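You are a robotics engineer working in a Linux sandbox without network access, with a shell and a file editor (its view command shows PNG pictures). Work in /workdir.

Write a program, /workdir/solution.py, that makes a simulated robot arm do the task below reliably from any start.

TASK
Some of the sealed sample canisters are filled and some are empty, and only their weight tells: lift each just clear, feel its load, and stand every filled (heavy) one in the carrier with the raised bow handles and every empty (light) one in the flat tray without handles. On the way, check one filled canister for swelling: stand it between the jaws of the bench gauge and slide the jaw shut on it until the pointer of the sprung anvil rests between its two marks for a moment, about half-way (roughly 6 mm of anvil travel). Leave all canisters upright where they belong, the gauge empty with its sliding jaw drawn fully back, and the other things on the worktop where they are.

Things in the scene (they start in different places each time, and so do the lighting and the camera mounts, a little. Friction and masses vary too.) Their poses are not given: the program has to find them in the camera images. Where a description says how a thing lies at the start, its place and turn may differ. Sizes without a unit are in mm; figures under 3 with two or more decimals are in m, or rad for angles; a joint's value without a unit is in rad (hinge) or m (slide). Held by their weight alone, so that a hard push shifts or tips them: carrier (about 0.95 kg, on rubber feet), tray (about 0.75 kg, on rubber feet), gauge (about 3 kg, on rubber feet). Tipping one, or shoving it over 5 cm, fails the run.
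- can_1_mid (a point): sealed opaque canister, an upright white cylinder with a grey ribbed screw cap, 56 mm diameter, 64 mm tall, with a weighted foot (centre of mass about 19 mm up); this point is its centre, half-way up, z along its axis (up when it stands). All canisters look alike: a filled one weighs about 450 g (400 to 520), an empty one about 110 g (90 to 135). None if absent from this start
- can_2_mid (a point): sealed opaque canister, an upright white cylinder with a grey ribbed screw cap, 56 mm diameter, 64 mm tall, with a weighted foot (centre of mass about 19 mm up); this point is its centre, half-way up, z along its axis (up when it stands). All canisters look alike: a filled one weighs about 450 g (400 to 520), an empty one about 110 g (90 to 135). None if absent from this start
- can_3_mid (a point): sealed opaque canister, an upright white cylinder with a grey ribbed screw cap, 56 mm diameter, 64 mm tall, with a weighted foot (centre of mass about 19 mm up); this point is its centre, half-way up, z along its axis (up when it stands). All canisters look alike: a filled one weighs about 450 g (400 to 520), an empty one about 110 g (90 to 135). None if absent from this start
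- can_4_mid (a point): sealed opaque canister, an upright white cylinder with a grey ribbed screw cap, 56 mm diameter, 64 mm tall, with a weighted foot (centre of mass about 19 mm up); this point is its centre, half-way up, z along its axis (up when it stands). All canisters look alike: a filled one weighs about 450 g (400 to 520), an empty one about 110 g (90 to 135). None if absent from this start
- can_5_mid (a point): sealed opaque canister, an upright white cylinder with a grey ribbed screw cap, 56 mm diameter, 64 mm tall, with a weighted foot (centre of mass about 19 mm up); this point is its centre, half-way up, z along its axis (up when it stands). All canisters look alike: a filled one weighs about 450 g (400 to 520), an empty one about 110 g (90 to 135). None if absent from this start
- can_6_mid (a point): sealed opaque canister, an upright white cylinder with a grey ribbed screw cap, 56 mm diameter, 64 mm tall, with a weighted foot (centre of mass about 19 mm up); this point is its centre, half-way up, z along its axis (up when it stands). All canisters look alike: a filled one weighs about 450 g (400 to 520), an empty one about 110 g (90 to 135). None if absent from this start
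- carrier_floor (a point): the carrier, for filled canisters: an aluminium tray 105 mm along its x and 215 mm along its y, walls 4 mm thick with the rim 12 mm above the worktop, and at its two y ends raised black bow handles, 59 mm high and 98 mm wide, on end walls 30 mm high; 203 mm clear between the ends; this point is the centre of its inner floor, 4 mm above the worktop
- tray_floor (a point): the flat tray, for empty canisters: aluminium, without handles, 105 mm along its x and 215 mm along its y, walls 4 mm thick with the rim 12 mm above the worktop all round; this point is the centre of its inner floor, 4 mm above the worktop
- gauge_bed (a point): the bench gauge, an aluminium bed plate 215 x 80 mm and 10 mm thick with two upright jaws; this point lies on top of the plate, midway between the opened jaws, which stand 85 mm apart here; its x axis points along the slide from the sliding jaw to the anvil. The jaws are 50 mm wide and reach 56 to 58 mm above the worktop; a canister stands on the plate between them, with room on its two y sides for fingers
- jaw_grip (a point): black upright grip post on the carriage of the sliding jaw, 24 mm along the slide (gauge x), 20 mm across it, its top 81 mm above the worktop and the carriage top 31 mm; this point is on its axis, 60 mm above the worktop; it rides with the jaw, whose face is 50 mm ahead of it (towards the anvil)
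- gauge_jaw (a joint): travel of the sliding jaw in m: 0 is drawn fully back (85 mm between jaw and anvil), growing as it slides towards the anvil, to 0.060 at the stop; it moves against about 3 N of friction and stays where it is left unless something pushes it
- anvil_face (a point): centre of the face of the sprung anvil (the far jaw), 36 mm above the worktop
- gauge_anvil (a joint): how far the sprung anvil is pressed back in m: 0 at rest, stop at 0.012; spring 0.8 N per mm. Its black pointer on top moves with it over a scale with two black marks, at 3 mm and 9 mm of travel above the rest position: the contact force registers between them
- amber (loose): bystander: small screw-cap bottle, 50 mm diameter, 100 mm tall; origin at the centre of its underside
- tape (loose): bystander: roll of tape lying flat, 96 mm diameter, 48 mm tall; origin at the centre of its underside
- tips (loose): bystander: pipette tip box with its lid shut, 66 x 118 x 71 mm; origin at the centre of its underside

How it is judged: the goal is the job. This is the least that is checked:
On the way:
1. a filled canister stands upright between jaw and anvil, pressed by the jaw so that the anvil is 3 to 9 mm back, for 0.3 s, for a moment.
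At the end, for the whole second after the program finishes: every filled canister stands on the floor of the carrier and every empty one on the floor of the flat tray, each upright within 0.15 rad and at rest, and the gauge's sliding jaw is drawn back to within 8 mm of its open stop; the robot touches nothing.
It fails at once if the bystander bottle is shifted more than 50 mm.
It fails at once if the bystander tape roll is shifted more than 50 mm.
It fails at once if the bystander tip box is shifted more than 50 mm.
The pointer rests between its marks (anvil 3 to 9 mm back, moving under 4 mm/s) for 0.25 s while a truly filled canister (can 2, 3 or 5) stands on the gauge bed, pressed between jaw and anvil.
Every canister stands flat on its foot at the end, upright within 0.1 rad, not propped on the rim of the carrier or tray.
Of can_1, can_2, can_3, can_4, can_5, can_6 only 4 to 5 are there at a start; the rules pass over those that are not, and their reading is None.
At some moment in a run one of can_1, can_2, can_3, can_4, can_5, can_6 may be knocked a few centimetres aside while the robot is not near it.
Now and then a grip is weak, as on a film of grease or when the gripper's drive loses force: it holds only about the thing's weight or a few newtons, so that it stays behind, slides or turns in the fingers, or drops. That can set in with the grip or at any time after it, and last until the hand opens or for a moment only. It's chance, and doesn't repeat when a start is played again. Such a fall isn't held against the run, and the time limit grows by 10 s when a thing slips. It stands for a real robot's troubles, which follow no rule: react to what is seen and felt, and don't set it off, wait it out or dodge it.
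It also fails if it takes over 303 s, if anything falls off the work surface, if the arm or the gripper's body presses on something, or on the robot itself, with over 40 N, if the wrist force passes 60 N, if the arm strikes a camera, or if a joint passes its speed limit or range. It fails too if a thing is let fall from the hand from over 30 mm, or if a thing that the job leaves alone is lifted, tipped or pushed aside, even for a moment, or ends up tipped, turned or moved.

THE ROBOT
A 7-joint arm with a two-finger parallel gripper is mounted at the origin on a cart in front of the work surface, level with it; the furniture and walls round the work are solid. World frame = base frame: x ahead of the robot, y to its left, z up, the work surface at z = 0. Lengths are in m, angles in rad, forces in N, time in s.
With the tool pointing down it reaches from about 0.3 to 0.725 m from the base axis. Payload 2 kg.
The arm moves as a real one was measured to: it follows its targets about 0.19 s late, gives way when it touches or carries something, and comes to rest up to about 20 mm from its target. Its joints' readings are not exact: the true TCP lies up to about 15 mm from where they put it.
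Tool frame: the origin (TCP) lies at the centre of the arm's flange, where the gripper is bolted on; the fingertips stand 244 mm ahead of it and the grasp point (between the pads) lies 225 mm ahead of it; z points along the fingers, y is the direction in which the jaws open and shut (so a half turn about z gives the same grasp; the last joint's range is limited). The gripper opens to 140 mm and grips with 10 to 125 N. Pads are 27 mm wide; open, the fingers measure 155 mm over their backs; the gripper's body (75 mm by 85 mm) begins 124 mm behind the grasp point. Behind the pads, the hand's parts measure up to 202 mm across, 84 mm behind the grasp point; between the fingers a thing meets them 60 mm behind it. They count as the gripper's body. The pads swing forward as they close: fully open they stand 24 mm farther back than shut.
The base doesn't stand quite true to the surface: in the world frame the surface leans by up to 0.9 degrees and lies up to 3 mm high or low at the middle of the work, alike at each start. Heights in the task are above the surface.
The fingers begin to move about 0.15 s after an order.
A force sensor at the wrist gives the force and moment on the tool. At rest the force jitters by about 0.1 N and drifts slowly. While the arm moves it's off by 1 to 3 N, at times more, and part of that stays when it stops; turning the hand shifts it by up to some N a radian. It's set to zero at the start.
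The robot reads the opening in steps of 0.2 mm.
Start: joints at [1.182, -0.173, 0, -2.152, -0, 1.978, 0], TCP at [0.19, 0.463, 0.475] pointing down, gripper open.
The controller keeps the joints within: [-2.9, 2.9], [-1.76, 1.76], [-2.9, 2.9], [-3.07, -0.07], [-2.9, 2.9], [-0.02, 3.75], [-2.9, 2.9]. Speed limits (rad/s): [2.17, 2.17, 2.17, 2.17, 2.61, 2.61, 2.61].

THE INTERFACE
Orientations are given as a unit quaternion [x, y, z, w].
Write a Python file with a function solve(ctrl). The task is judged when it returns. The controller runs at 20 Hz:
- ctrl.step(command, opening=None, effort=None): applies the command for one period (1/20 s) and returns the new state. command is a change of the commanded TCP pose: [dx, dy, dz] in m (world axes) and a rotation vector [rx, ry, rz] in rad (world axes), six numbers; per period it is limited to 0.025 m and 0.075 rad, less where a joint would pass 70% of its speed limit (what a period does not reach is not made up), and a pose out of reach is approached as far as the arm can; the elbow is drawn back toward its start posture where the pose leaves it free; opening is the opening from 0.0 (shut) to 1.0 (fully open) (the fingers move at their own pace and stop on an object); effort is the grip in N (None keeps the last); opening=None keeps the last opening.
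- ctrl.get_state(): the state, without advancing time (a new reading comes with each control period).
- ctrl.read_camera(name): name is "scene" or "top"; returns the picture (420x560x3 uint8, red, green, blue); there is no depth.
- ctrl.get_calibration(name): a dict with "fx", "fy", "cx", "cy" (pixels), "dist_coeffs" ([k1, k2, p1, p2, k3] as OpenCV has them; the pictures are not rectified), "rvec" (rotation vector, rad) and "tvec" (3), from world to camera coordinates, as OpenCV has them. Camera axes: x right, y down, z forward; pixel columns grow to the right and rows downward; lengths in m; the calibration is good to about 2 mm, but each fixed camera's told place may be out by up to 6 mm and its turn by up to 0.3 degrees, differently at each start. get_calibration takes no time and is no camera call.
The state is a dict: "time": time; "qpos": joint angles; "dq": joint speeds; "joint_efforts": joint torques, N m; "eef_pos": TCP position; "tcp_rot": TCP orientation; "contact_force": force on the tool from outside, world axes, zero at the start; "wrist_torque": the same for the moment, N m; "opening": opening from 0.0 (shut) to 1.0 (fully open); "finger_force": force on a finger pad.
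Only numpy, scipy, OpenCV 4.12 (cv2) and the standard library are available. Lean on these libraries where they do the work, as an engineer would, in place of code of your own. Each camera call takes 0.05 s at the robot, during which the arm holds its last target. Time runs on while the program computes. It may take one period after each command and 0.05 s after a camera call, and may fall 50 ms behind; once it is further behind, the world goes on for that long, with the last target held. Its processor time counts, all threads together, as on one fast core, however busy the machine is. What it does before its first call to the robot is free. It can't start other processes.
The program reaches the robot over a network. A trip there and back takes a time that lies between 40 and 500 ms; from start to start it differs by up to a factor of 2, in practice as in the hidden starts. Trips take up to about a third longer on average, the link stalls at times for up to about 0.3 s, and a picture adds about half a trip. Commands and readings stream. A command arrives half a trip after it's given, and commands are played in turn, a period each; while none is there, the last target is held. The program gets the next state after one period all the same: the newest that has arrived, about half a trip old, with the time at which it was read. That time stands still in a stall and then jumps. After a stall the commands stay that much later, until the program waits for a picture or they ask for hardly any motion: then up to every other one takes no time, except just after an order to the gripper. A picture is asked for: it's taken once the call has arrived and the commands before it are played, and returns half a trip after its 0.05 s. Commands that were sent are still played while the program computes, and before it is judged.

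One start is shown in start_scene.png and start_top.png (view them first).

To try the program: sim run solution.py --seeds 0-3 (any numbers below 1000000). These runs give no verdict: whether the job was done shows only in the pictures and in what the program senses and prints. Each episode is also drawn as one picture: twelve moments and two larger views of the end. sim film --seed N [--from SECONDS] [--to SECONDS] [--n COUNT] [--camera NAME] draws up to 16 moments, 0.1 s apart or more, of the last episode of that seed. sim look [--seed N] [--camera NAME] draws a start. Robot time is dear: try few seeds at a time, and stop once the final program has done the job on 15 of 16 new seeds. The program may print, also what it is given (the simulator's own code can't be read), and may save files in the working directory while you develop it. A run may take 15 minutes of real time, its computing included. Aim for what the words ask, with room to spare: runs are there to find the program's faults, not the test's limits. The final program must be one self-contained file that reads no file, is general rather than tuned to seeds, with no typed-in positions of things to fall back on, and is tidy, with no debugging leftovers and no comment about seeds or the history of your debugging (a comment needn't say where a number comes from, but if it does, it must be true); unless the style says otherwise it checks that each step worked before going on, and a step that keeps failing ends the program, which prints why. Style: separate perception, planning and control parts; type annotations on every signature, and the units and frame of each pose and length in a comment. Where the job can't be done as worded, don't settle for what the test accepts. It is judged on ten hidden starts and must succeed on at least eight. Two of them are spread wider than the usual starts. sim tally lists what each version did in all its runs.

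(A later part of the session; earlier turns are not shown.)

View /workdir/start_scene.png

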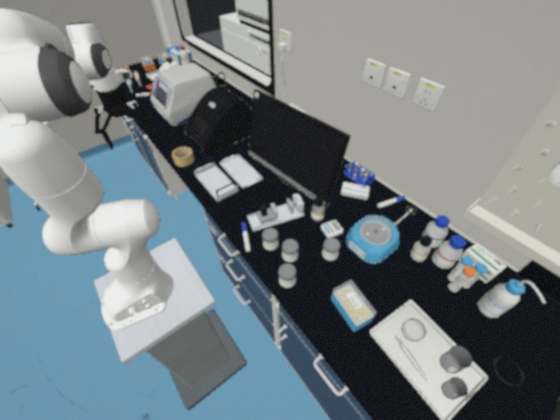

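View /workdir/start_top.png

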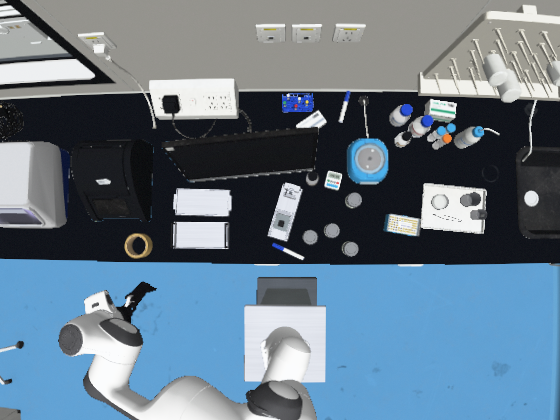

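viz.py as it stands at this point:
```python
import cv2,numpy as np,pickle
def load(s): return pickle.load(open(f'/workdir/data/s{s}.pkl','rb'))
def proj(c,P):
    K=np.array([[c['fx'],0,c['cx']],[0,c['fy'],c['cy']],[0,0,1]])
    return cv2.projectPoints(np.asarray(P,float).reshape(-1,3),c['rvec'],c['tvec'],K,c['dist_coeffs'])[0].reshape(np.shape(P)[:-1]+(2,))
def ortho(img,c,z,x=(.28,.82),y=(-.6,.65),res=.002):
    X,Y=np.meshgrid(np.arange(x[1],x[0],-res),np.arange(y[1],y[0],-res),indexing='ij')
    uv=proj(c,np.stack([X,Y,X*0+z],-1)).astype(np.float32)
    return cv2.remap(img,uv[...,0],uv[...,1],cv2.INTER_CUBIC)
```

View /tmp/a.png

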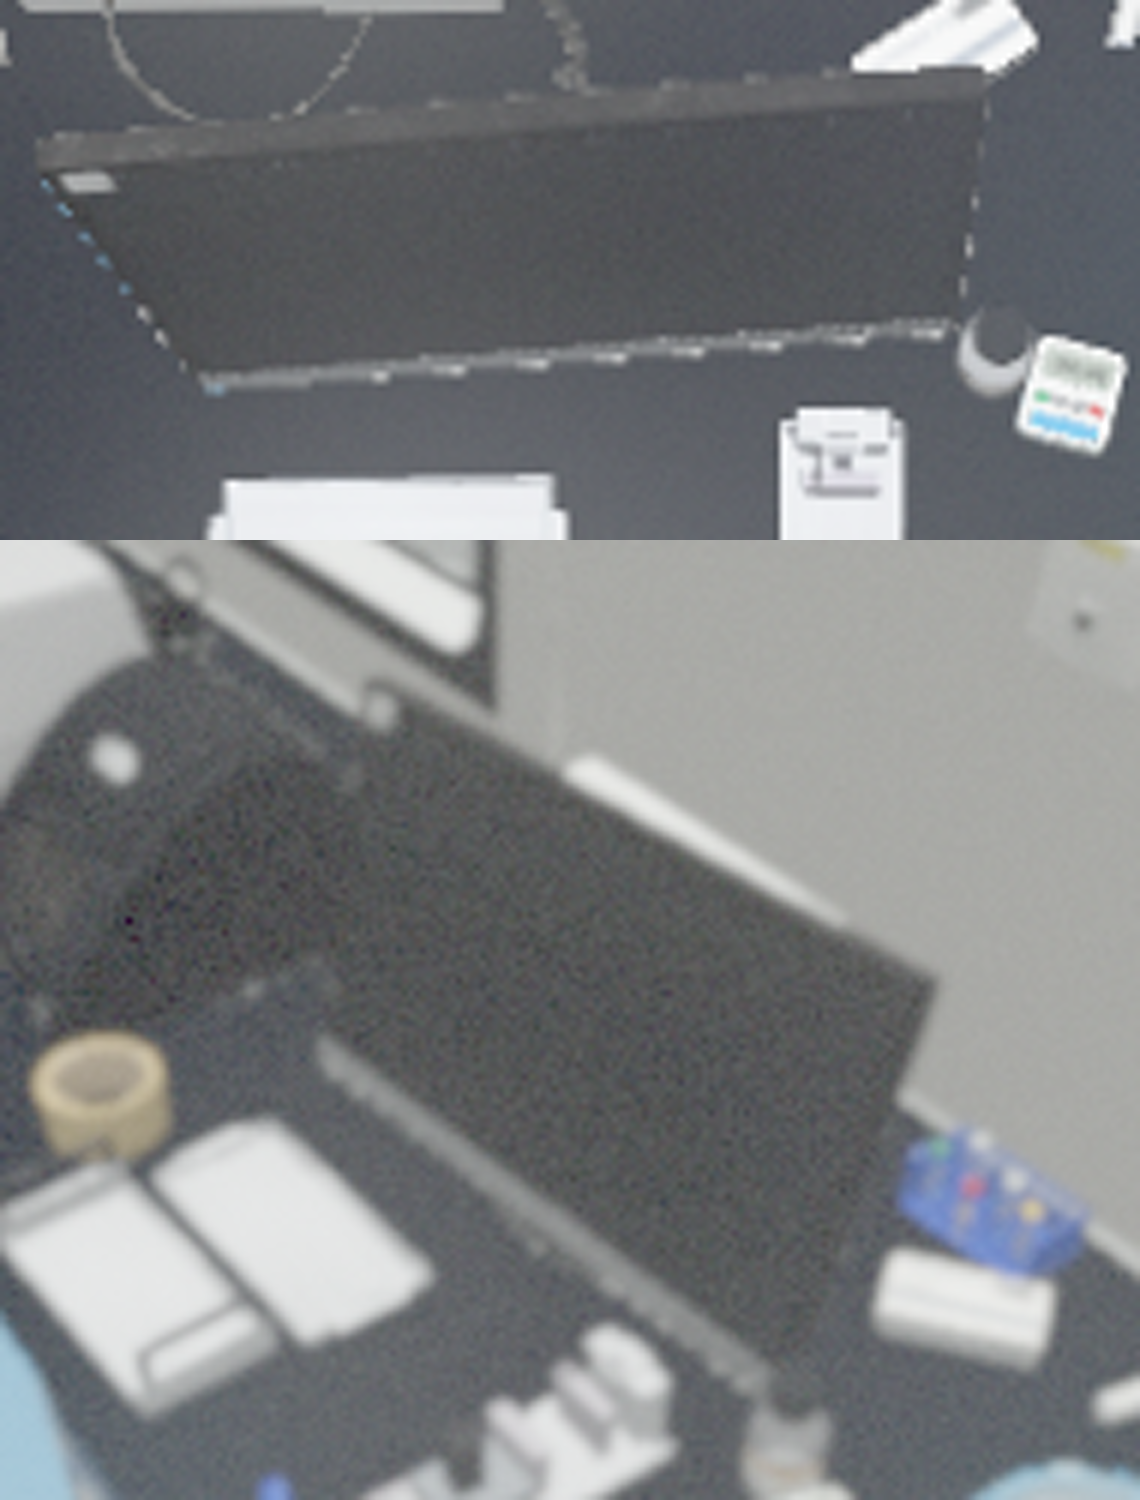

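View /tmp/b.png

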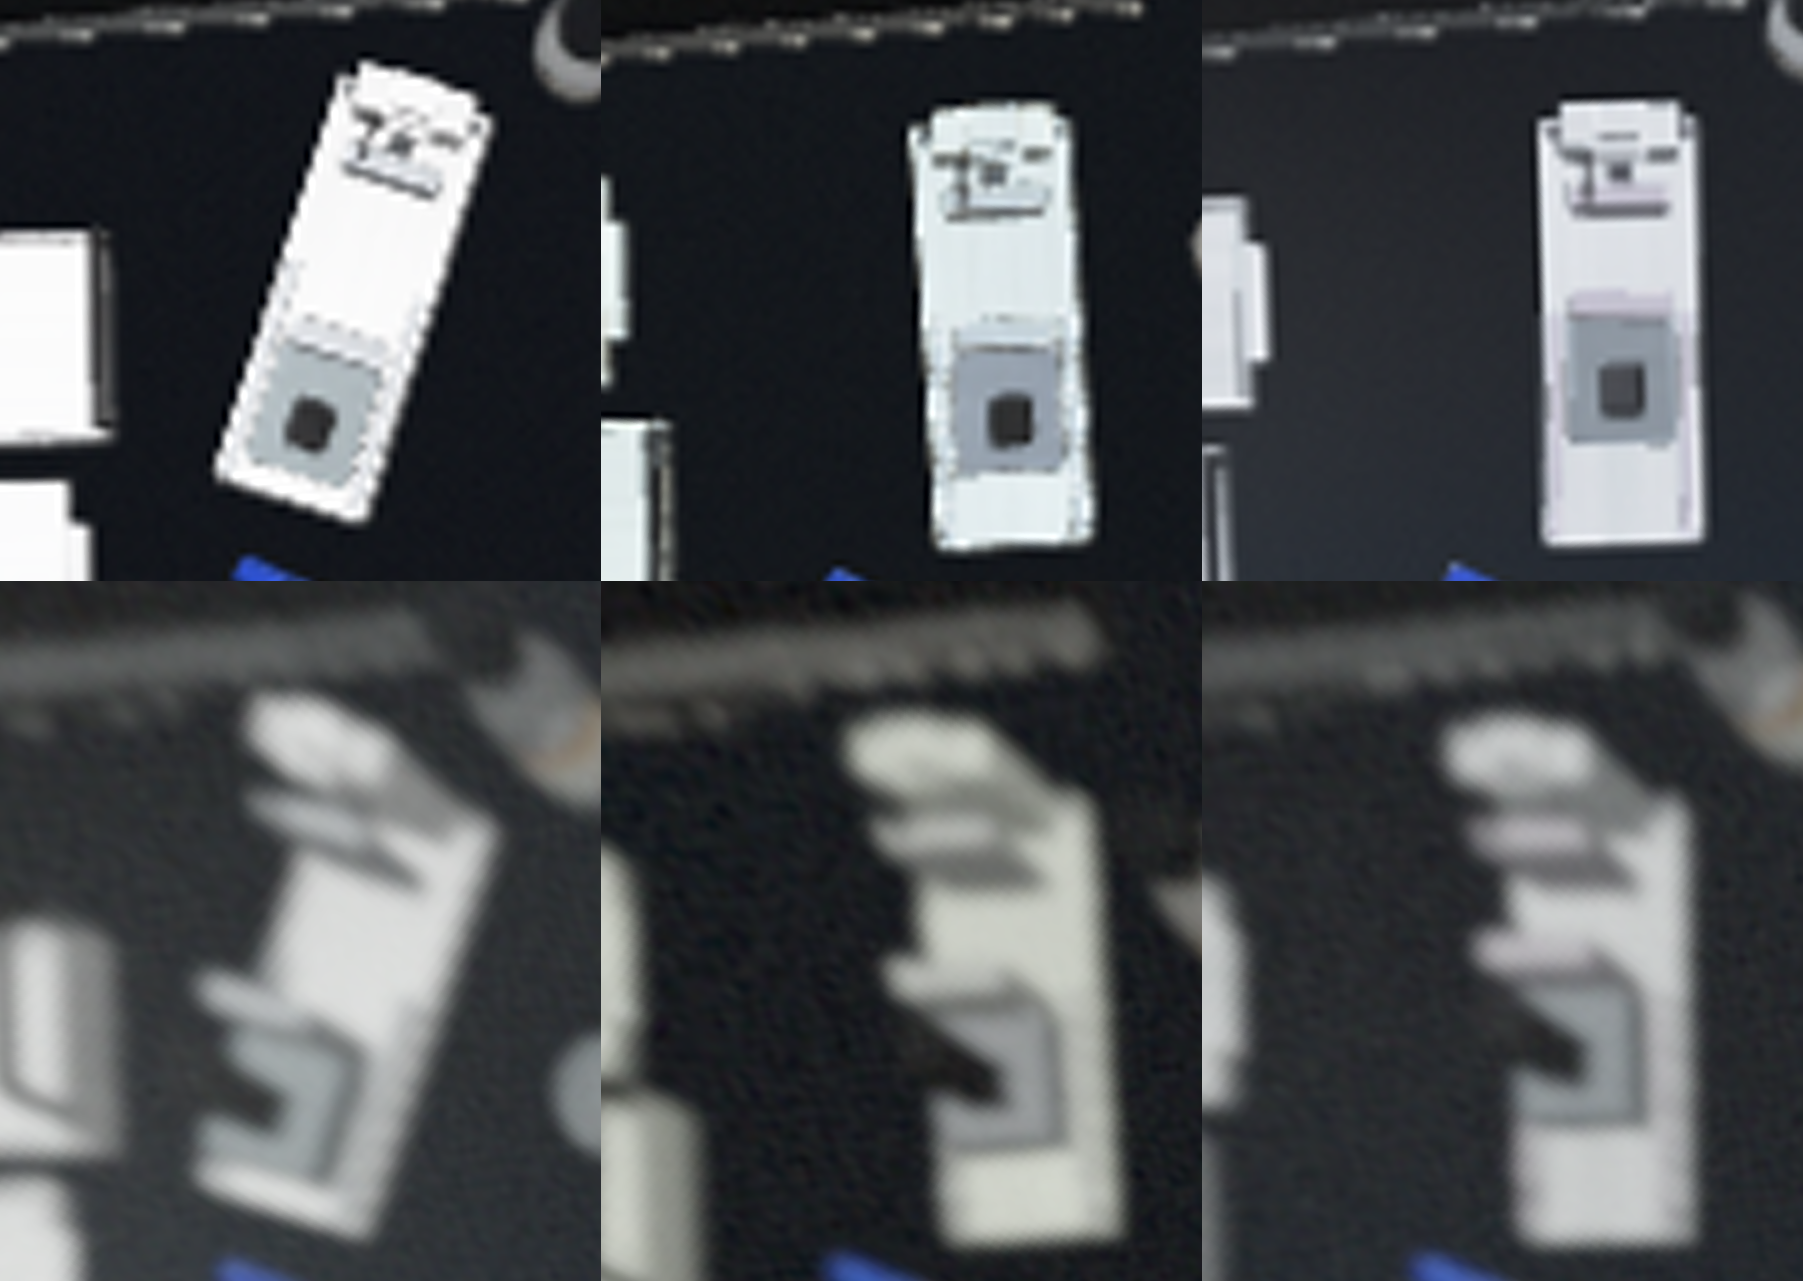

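```bash
cd /workdir; cat >> viz.py <<'E'
def ray(c,uv):
    K=np.array([[c['fx'],0,c['cx']],[0,c['fy'],c['cy']],[0,0,1]])
    n=cv2.undistortPoints(np.array([[uv]],float),K,c['dist_coeffs'])[0,0]
    R=cv2.Rodrigues(c['rvec'])[0];d=R.T@np.r_[n,1];return -R.T@c['tvec'],d/np.linalg.norm(d)
def tri(cal,a,b):
    o1,d1=ray(cal['top'],a);o2,d2=ray(cal['scene'],b)
    t=np.linalg.lstsq(np.c_[d1,-d2],o2-o1,rcond=None)[0]
    return o1+t[0]*d1,np.linalg.norm(o1+t[0]*d1-o2-t[1]*d2)
E
python3 -c "
from viz import *
d=load(6)
for a,b in [((205,385),(320,1060)),((950,330),(770,1395)),((40,170),(375,690)),((985,95),(925,985))]:
  print(tri(d['cal'],(a[0]/6+149.5,a[1]/6+109.5),(b[0]/6+199.5,(b[1]-540)/6+69.5)))
"
cat > ex1.py <<'E'
import numpy as np, pickle, time
from scipy.spatial.transform import Rotation as R
def down(yaw): return R.from_euler('z',yaw)*R.from_euler('x',np.pi)
def solve(ctrl):
    s=ctrl.get_state(); log=[]; pics=[]
    C={'p':s['eef_pos'].copy(),'r':R.from_quat(s['tcp_rot'])}
    def step(dp=np.zeros(3),dr=np.zeros(3),o=None):
        C['p']=C['p']+dp; C['r']=R.from_rotvec(dr)*C['r']
        s=ctrl.step(np.r_[dp,dr],o); log.append((C['p'].copy(),C['r'].as_quat(),s)); return s
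    def go(p,yaw,o=None,v=.2,pic=True):
        p=np.array(p)+[0,0,.225]; dp=p-C['p']; dr=(down(yaw)*C['r'].inv()).as_rotvec()
        n=int(max(np.linalg.norm(dp)/v,np.linalg.norm(dr)/.8,.3)*1.5*20)
        t=np.linspace(0,1,n+1); w=np.diff(3*t*t-2*t**3)
        for k in w: step(dp*k,dr*k,o)
        for i in range(30): s=step()
        r=R.from_quat(s['tcp_rot'])
        print(round(s['time'],1),'err',np.round((s['eef_pos']-C['p'])*1e3,1),'rot',np.round((r*C['r'].inv()).as_rotvec()*1e3,1),'F',s['contact_force'].round(2),'q',s['qpos'].round(2))
        if pic: pics.append((s,{n:ctrl.read_camera(n) for n in('top','scene')}))
    go([.40,.30,.16],0,1.)
    go([.40,.30,.16],0,0.)
    go([.42,.0,.16],0,0.)
    go([.42,-.25,.16],0,0.)
    go([.42,-.25,.16],0,.6)
    go([.42,-.25,.16],-1.57,.6)
    go([.42,-.25,.16],1.2,1)
    go([.43,-.25,.16],1.2,pic=False)
    go([.44,-.25,.16],1.2,pic=False)
    go([.44,-.24,.16],1.2,pic=False)
    go([.44,-.24,.15],1.2,pic=False)
    go([.44,-.24,.16],1.2,pic=False)
    go([.30,-.30,.16],0,0.)
    pickle.dump({'log':log,'pics':pics,'cal':{n:ctrl.get_calibration(n) for n in('top','scene')}},open('/workdir/data/ex1.pkl','wb'))
E
sim run ex1.py --seeds 1; ls pics
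```

```text
(array([0.63013402, 0.36874549, 0.06348002]), np.float64(0.005460136694815266))
(array([ 0.67522961, -0.10419951,  0.06582257]), np.float64(0.0003359642427412415))
(array([0.69428954, 0.37975169, 0.34083138]), np.float64(0.00455485644764756))
(array([ 0.7395463 , -0.1021088 ,  0.34870454]), np.float64(0.002154371614134242))
seed 1: ran (44.45 s)
  peaks (forces smoothed over 0.04 s; joint_speed as a share of its limit): {'wrist_N': 0.72, 'joint_speed': 0.31}
  printed:
    3.6 err [-3.  -2.8 -1. ] rot [-1.  11.8 20.2] F [-1.86  0.6  -0.17] q [ 0.77 -0.1  -0.13 -2.31 -0.01  2.2   0.63]
    6.0 err [-3.  -2.8 -0.7] rot [-4.6  8.5 19.6] F [-2.33  0.34  0.2 ] q [ 0.72 -0.1  -0.07 -2.31 -0.01  2.2   0.63]
    10.2 err [ 3.5  1.4 -1.5] rot [-11.9  16.4 -12.7] F [-2.03  0.26  0.27] q [ 0.21 -0.32 -0.2  -2.53 -0.09  2.2   0.09]
    14.0 err [-4.8  4.4 -1.8] rot [ -4.5   6.2 -13.1] F [-1.72  0.24  0.14] q [-0.3  -0.14 -0.23 -2.36 -0.05  2.22 -0.48]
    16.4 err [-4.8  4.4 -1.8] rot [ -5.4   7.3 -13.3] F [-2.14  0.22 -0.09] q [-0.4  -0.14 -0.13 -2.36 -0.03  2.22 -0.5 ]
    21.3 err [-6.   2.5 -2. ] rot [-7.1  9.2 26. ] F [-2.36  2.39  0.01] q [-0.53 -0.13 -0.   -2.36 -0.01  2.22  1.01]
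    28.4 err [-5.3  3.3 -2.7] rot [  0.4   6.4 -16.1] F [ 0.19 -0.07 -0.29] q [-0.47 -0.13 -0.06 -2.36 -0.01  2.22 -1.71]
    30.9 err [-4.9  3.8 -3.2] rot [-3.6  6.8 -5. ] F [ 0.04  0.1  -0.02] q [-0.48 -0.11 -0.04 -2.33 -0.01  2.22 -1.71]
    32.9 err [-5.   3.4 -3.4] rot [-4.4  4.4  1.7] F [-0.19  0.49 -0.12] q [-0.48 -0.08 -0.03 -2.3  -0.01  2.22 -1.71]
    34.8 err [-1.5 -0.3 -3.3] rot [-2.7  3.3 13.4] F [ 0.07  0.11 -0.03] q [-0.48 -0.08 -0.02 -2.3  -0.01  2.22 -1.71]
    36.8 err [-1.  -0.6 -0.3] rot [ 3.9 15.5 13.4] F [0.3  0.13 0.14] q [-0.48 -0.07 -0.02 -2.3  -0.01  2.22 -1.71]
    38.7 err [-0.4 -0.9 -8.8] rot [ 2.3 12.7 13.4] F [ 0.16  0.24 -0.26] q [-0.48 -0.07 -0.02 -2.3  -0.01  2.22 -1.71]
    42.5 err [ 4.4 -4.1 -4.1] rot [15.9  3.8 22.2] F [-1.94  0.2   0.12] q [-0.74 -0.29 -0.04 -2.52 -0.    2.22 -0.8 ]
seed 1 drawn, picture: /workdir/pics/film_27_1.png
1 run
film_27_1.png
look_1.png
```

```bash
cd /workdir; python3 -c "
from viz import *
from scipy.spatial.transform import Rotation as R
d=pickle.load(open('data/ex1.pkl','rb'))
rows=[]
for n in ('scene','top'):
  L=[]
  for s,im in d['pics']:
    r=R.from_quat(s['tcp_rot']);P=s['eef_pos']+r.apply([[0,0,0],[0,0,.244],[0,0,.12]]);uv=proj(d['cal'][n],P)
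    c=uv[2].round().astype(int);p=np.pad(im[n],((60,60),(60,60),(0,0)))[c[1]:c[1]+120,c[0]:c[0]+120]
    p=(255*(p/255.)**.7).astype(np.uint8)
    p=cv2.resize(p,None,fx=4,fy=4,interpolation=cv2.INTER_CUBIC)
    for u in uv[:2]: cv2.circle(p,tuple(((u-c+60.5)*4).astype(int)),3,(255,0,0),-1)
    L.append(p)
  rows+= [np.hstack(L[:4]),np.hstack(L[4:])]
cv2.imwrite('/tmp/a.png',np.vstack(rows)[...,::-1])
"
```

View /tmp/a.png

View /workdir/pics/film_27_1.png

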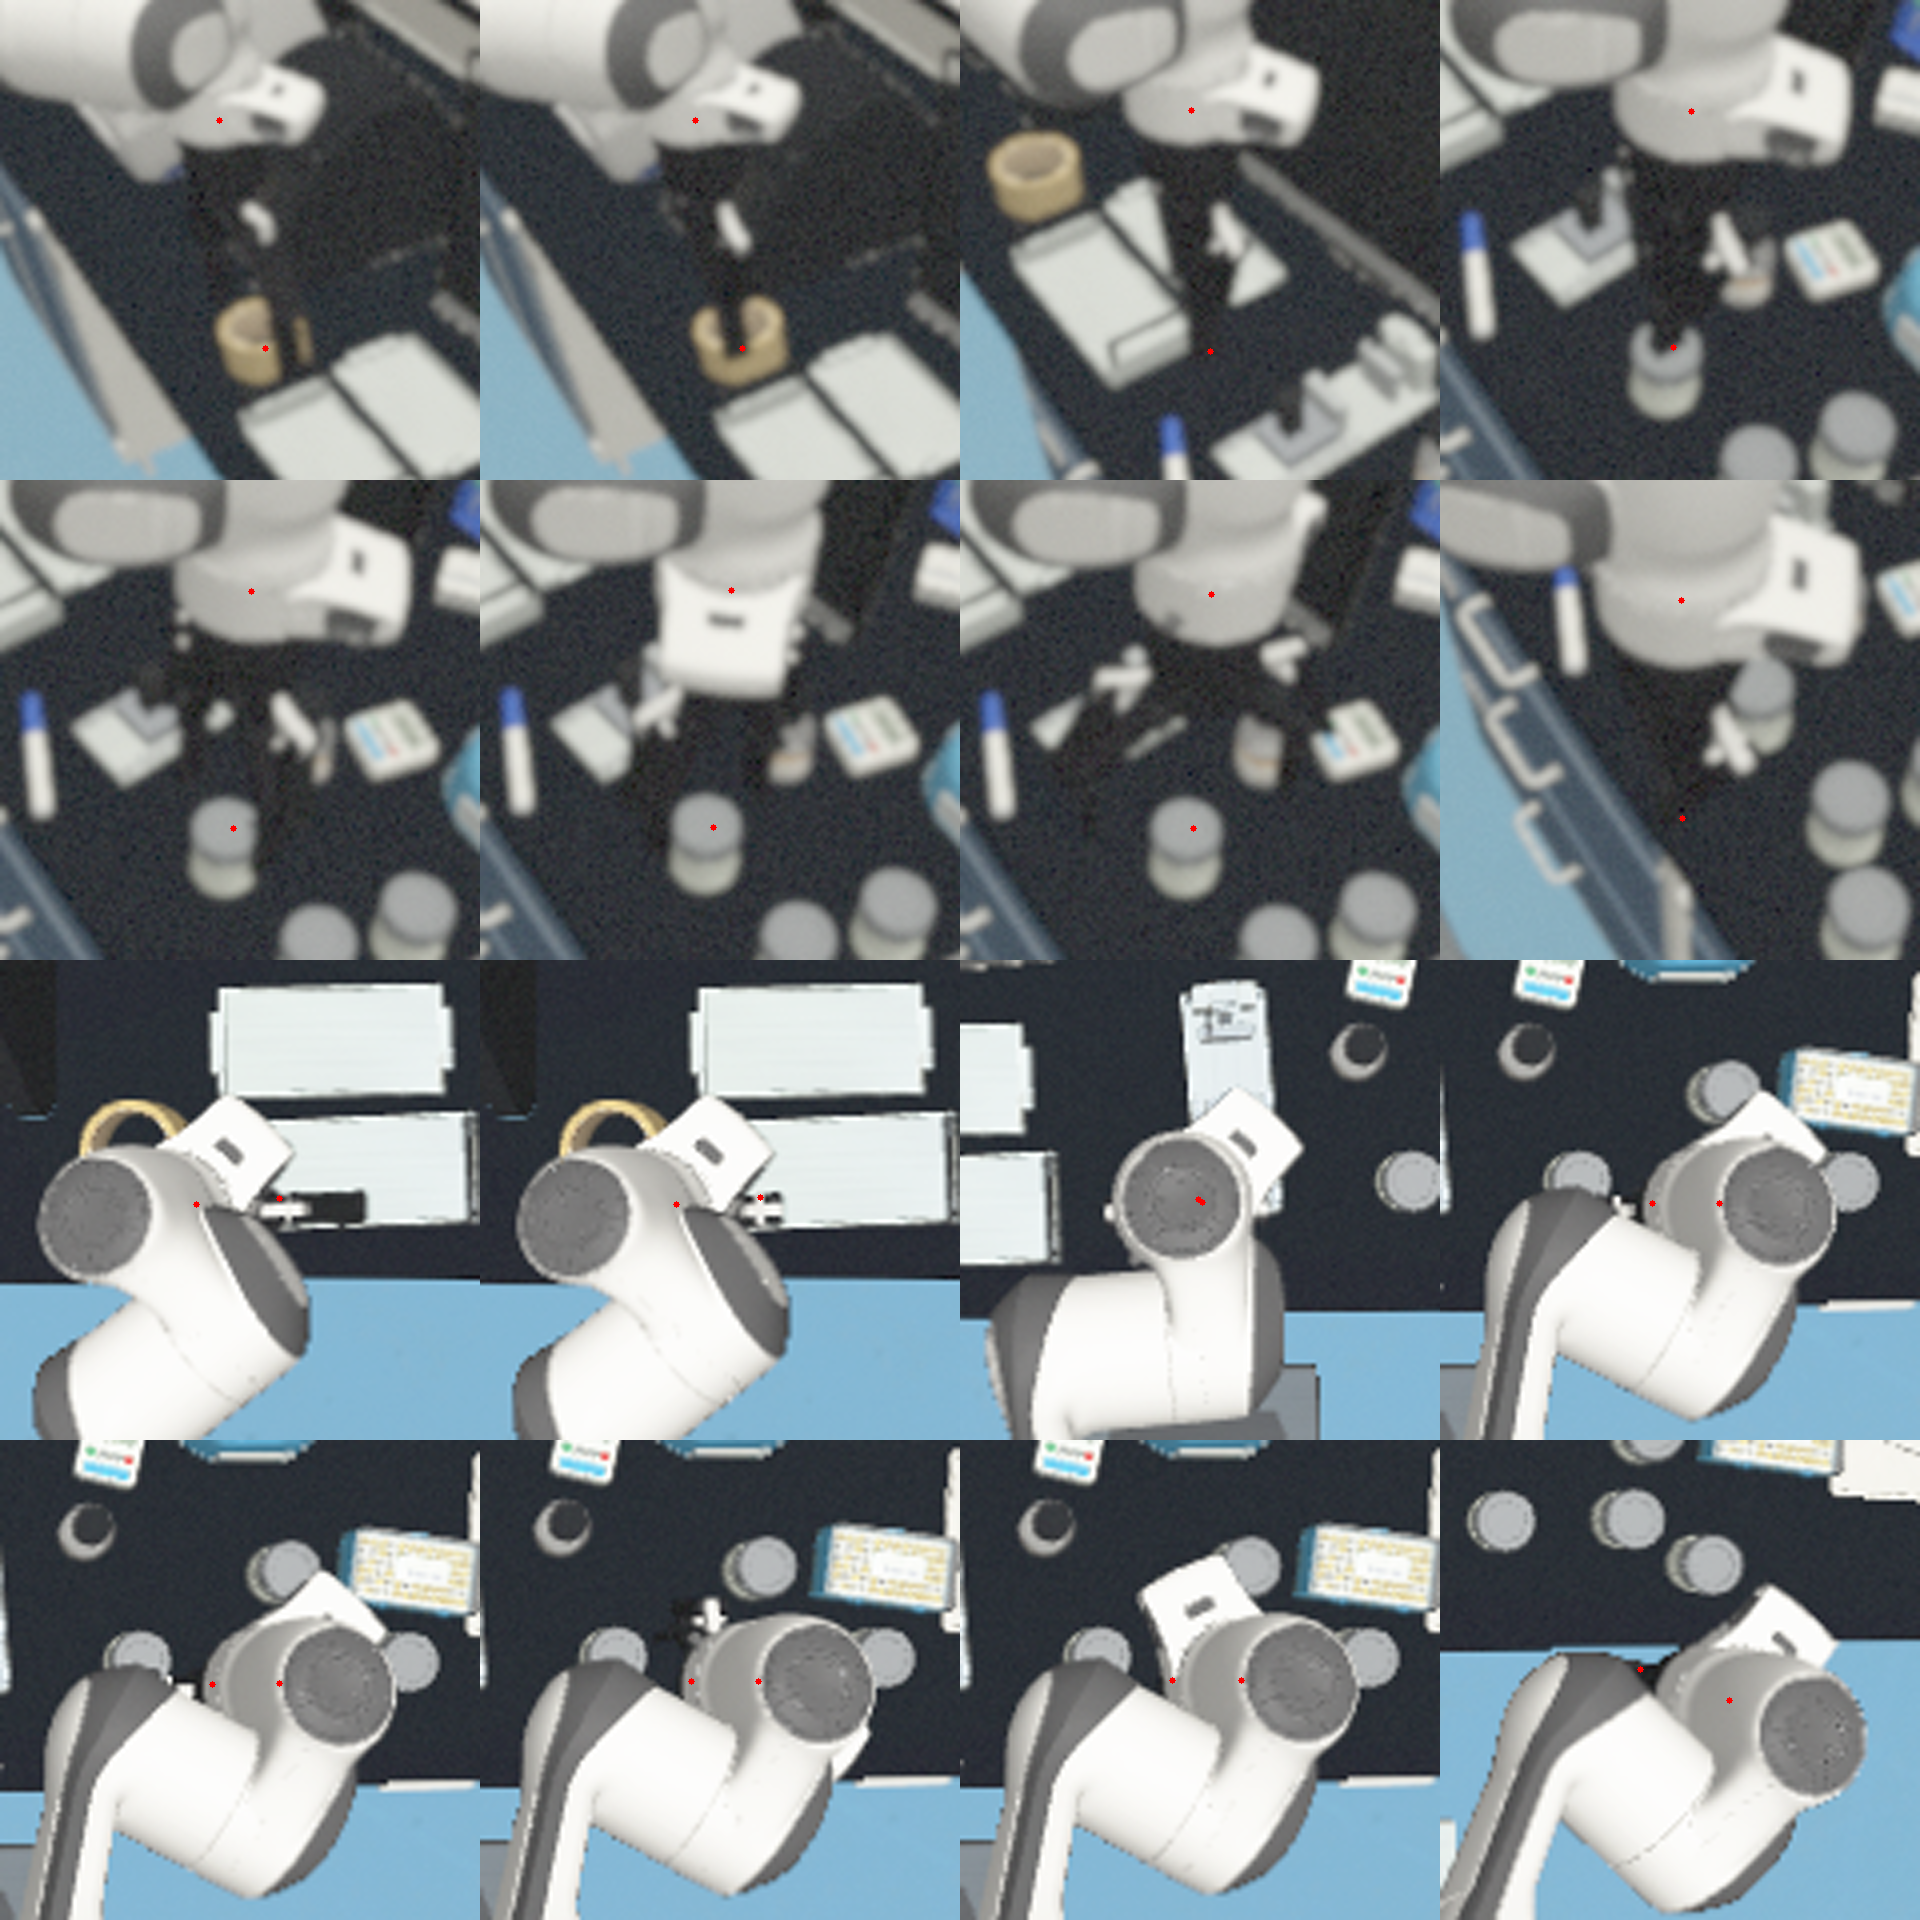

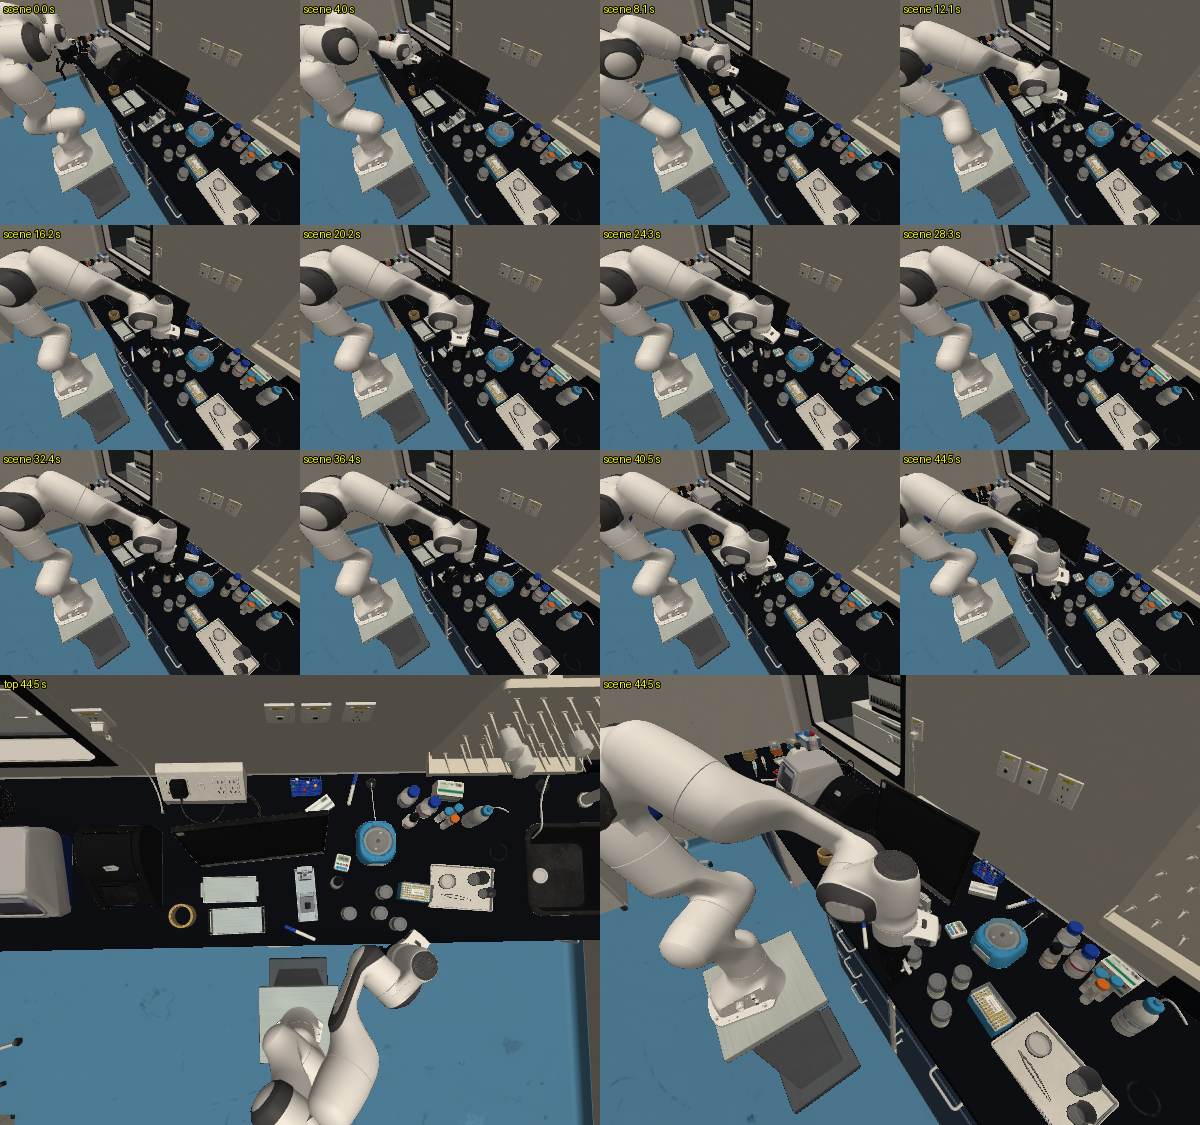

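```bash
cd /workdir; python3 -c "import matplotlib" ; cat >> viz.py <<'E'
from scipy.spatial.transform import Rotation as R
DH=[(0,.333,0),(0,0,-np.pi/2),(0,.316,np.pi/2),(.0825,0,np.pi/2),(-.0825,.384,-np.pi/2),(0,0,np.pi/2),(.088,.107,np.pi/2)]
def fk(q,all=False):
    T=np.eye(4);L=[]
    for (a,d,al),t in zip(DH,q):
        ca,sa,c,s=np.cos(al),np.sin(al),np.cos(t),np.sin(t)
        T=T@np.array([[c,-s,0,a],[s*ca,c*ca,-sa,-d*sa],[s*sa,c*sa,ca,d*ca],[0,0,0,1]]);L.append(T)
    return L if all else T
def jac(q,l=0):
    L=fk(q,True);p=L[-1][:3,3]+l*L[-1][:3,2]
    return np.array([np.r_[np.cross(T[:3,2],p-T[:3,3]),T[:3,2]] for T in L]).T
def plot(t,panels,fn,W=1800,H=230):
    out=[];cols=[(0,0,220),(0,160,0),(220,0,0),(0,160,200),(180,0,180),(160,160,0),(0,0,0)]
    t=np.array(t)
    for name,Y in panels.items():
        Y=np.array(Y,float).reshape(len(t),-1);im=np.full((H,W,3),255,np.uint8);lo,hi=Y.min(),Y.max()+1e-9
        X=50+(t-t[0])/(t[-1]-t[0])*(W-60);f=lambda y:H-12-(y-lo)/(hi-lo)*(H-24)
        st=max(1,int((t[-1]-t[0])/30))
        for k in range(int(t[0])+1,int(t[-1])+1,st):
            x=int(np.interp(k,t,X));cv2.line(im,(x,0),(x,H),(225,)*3);cv2.putText(im,str(k),(x,H-2),0,.35,(0,0,0))
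        for v in list(np.linspace(lo,hi,5))+([0] if lo<0<hi else []):
            y=int(f(v));cv2.line(im,(50,y),(W,y),(150 if v==0 else 225,)*3);cv2.putText(im,f'{v:.3g}',(0,y+3),0,.4,(0,0,0))
        for j in range(Y.shape[1]): cv2.polylines(im,[(np.c_[X,f(Y[:,j])]*16).astype(np.int32)],False,cols[j%7],1,cv2.LINE_AA,4)
        cv2.putText(im,name,(60,15),0,.55,(0,0,0));cv2.line(im,(0,H-1),(W,H-1),(0,0,0));out.append(im)
    cv2.imwrite(fn,np.vstack(out))
E
python3 -c "
from viz import *
d=pickle.load(open('data/ex1.pkl','rb'))
for s,_ in d['pics'][:3]:
  T=fk(s['qpos']);print(T[:3,3]-s['eef_pos'],(R.from_matrix(T[:3,:3]).inv()*R.from_quat(s['tcp_rot'])).as_rotvec())
L=d['log'];t=[s['time'] for _,_,s in L]
e=[np.r_[s['eef_pos']-p,(R.from_quat(s['tcp_rot'])*R.from_quat(r).inv()).as_rotvec()] for p,r,s in L]
ge=[x[:3]+np.cross(x[3:],[0,0,-.225]) for x in e]
eq=[np.linalg.pinv(jac(s['qpos']))@x for x,(_,_,s) in zip(e,L)]
plot(t,{'grasp err':np.clip(np.array(ge)*1e3,-20,20),'eq':np.clip(np.array(eq)*1e3,-30,30),'dq':[np.clip(s['dq'],-.15,.15) for *_,s in L],'F':[s['contact_force'] for *_,s in L],'T':[s['wrist_torque'] for *_,s in L],'open':[s['opening'] for *_,s in L]},'/tmp/a.png')
print(np.round(np.diff(t)[:100],3))
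"
```

View /tmp/a.png

```text
[-4.00838286e-07 -3.69828669e-08 -3.39976170e-05] [ 1.33634694e-15 -1.14185462e-15 -1.57566763e-16]
[-2.86512710e-07 -1.57680594e-07 -3.39984271e-05] [ 1.39512425e-15 -1.05471865e-15 -1.33201013e-16]
[-5.61154368e-07 -4.00440016e-07 -3.39930104e-05] [ 1.69914809e-15 -1.95928885e-16 -4.00219679e-16]
[0.05  0.05  0.05  0.042 0.05  0.05  0.05  0.033 0.075 0.05  0.033 0.067
 0.042 0.058 0.05  0.042 0.042 0.067 0.042 0.05  0.058 0.05  0.033 0.042
 0.075 0.05  0.05  0.05  0.05  0.017 0.075 0.058 0.05  0.05  0.05  0.042
 0.058 0.05  0.05  0.05  0.042 0.05  0.058 0.05  0.05  0.05  0.042 0.05
 0.058 0.05  0.042 0.058 0.05  0.05  0.05  0.042 0.05  0.058 0.05  0.033
 0.067 0.05  0.042 0.058 0.042 0.05  0.05  0.058 0.05  0.05  0.05  0.05
 0.042 0.492 0.05  0.05  0.05  0.05  0.042 0.05  0.05  0.042 0.067 0.05
 0.05  0.042 0.058 0.05  0.05  0.042 0.05  0.058 0.05  0.05  0.05  0.05
 0.042 0.033 0.058 0.042]
Traceback (most recent call last):
  File "<string>", line 1, in <module>
    import matplotlib
ModuleNotFoundError: No module named 'matplotlib'
```

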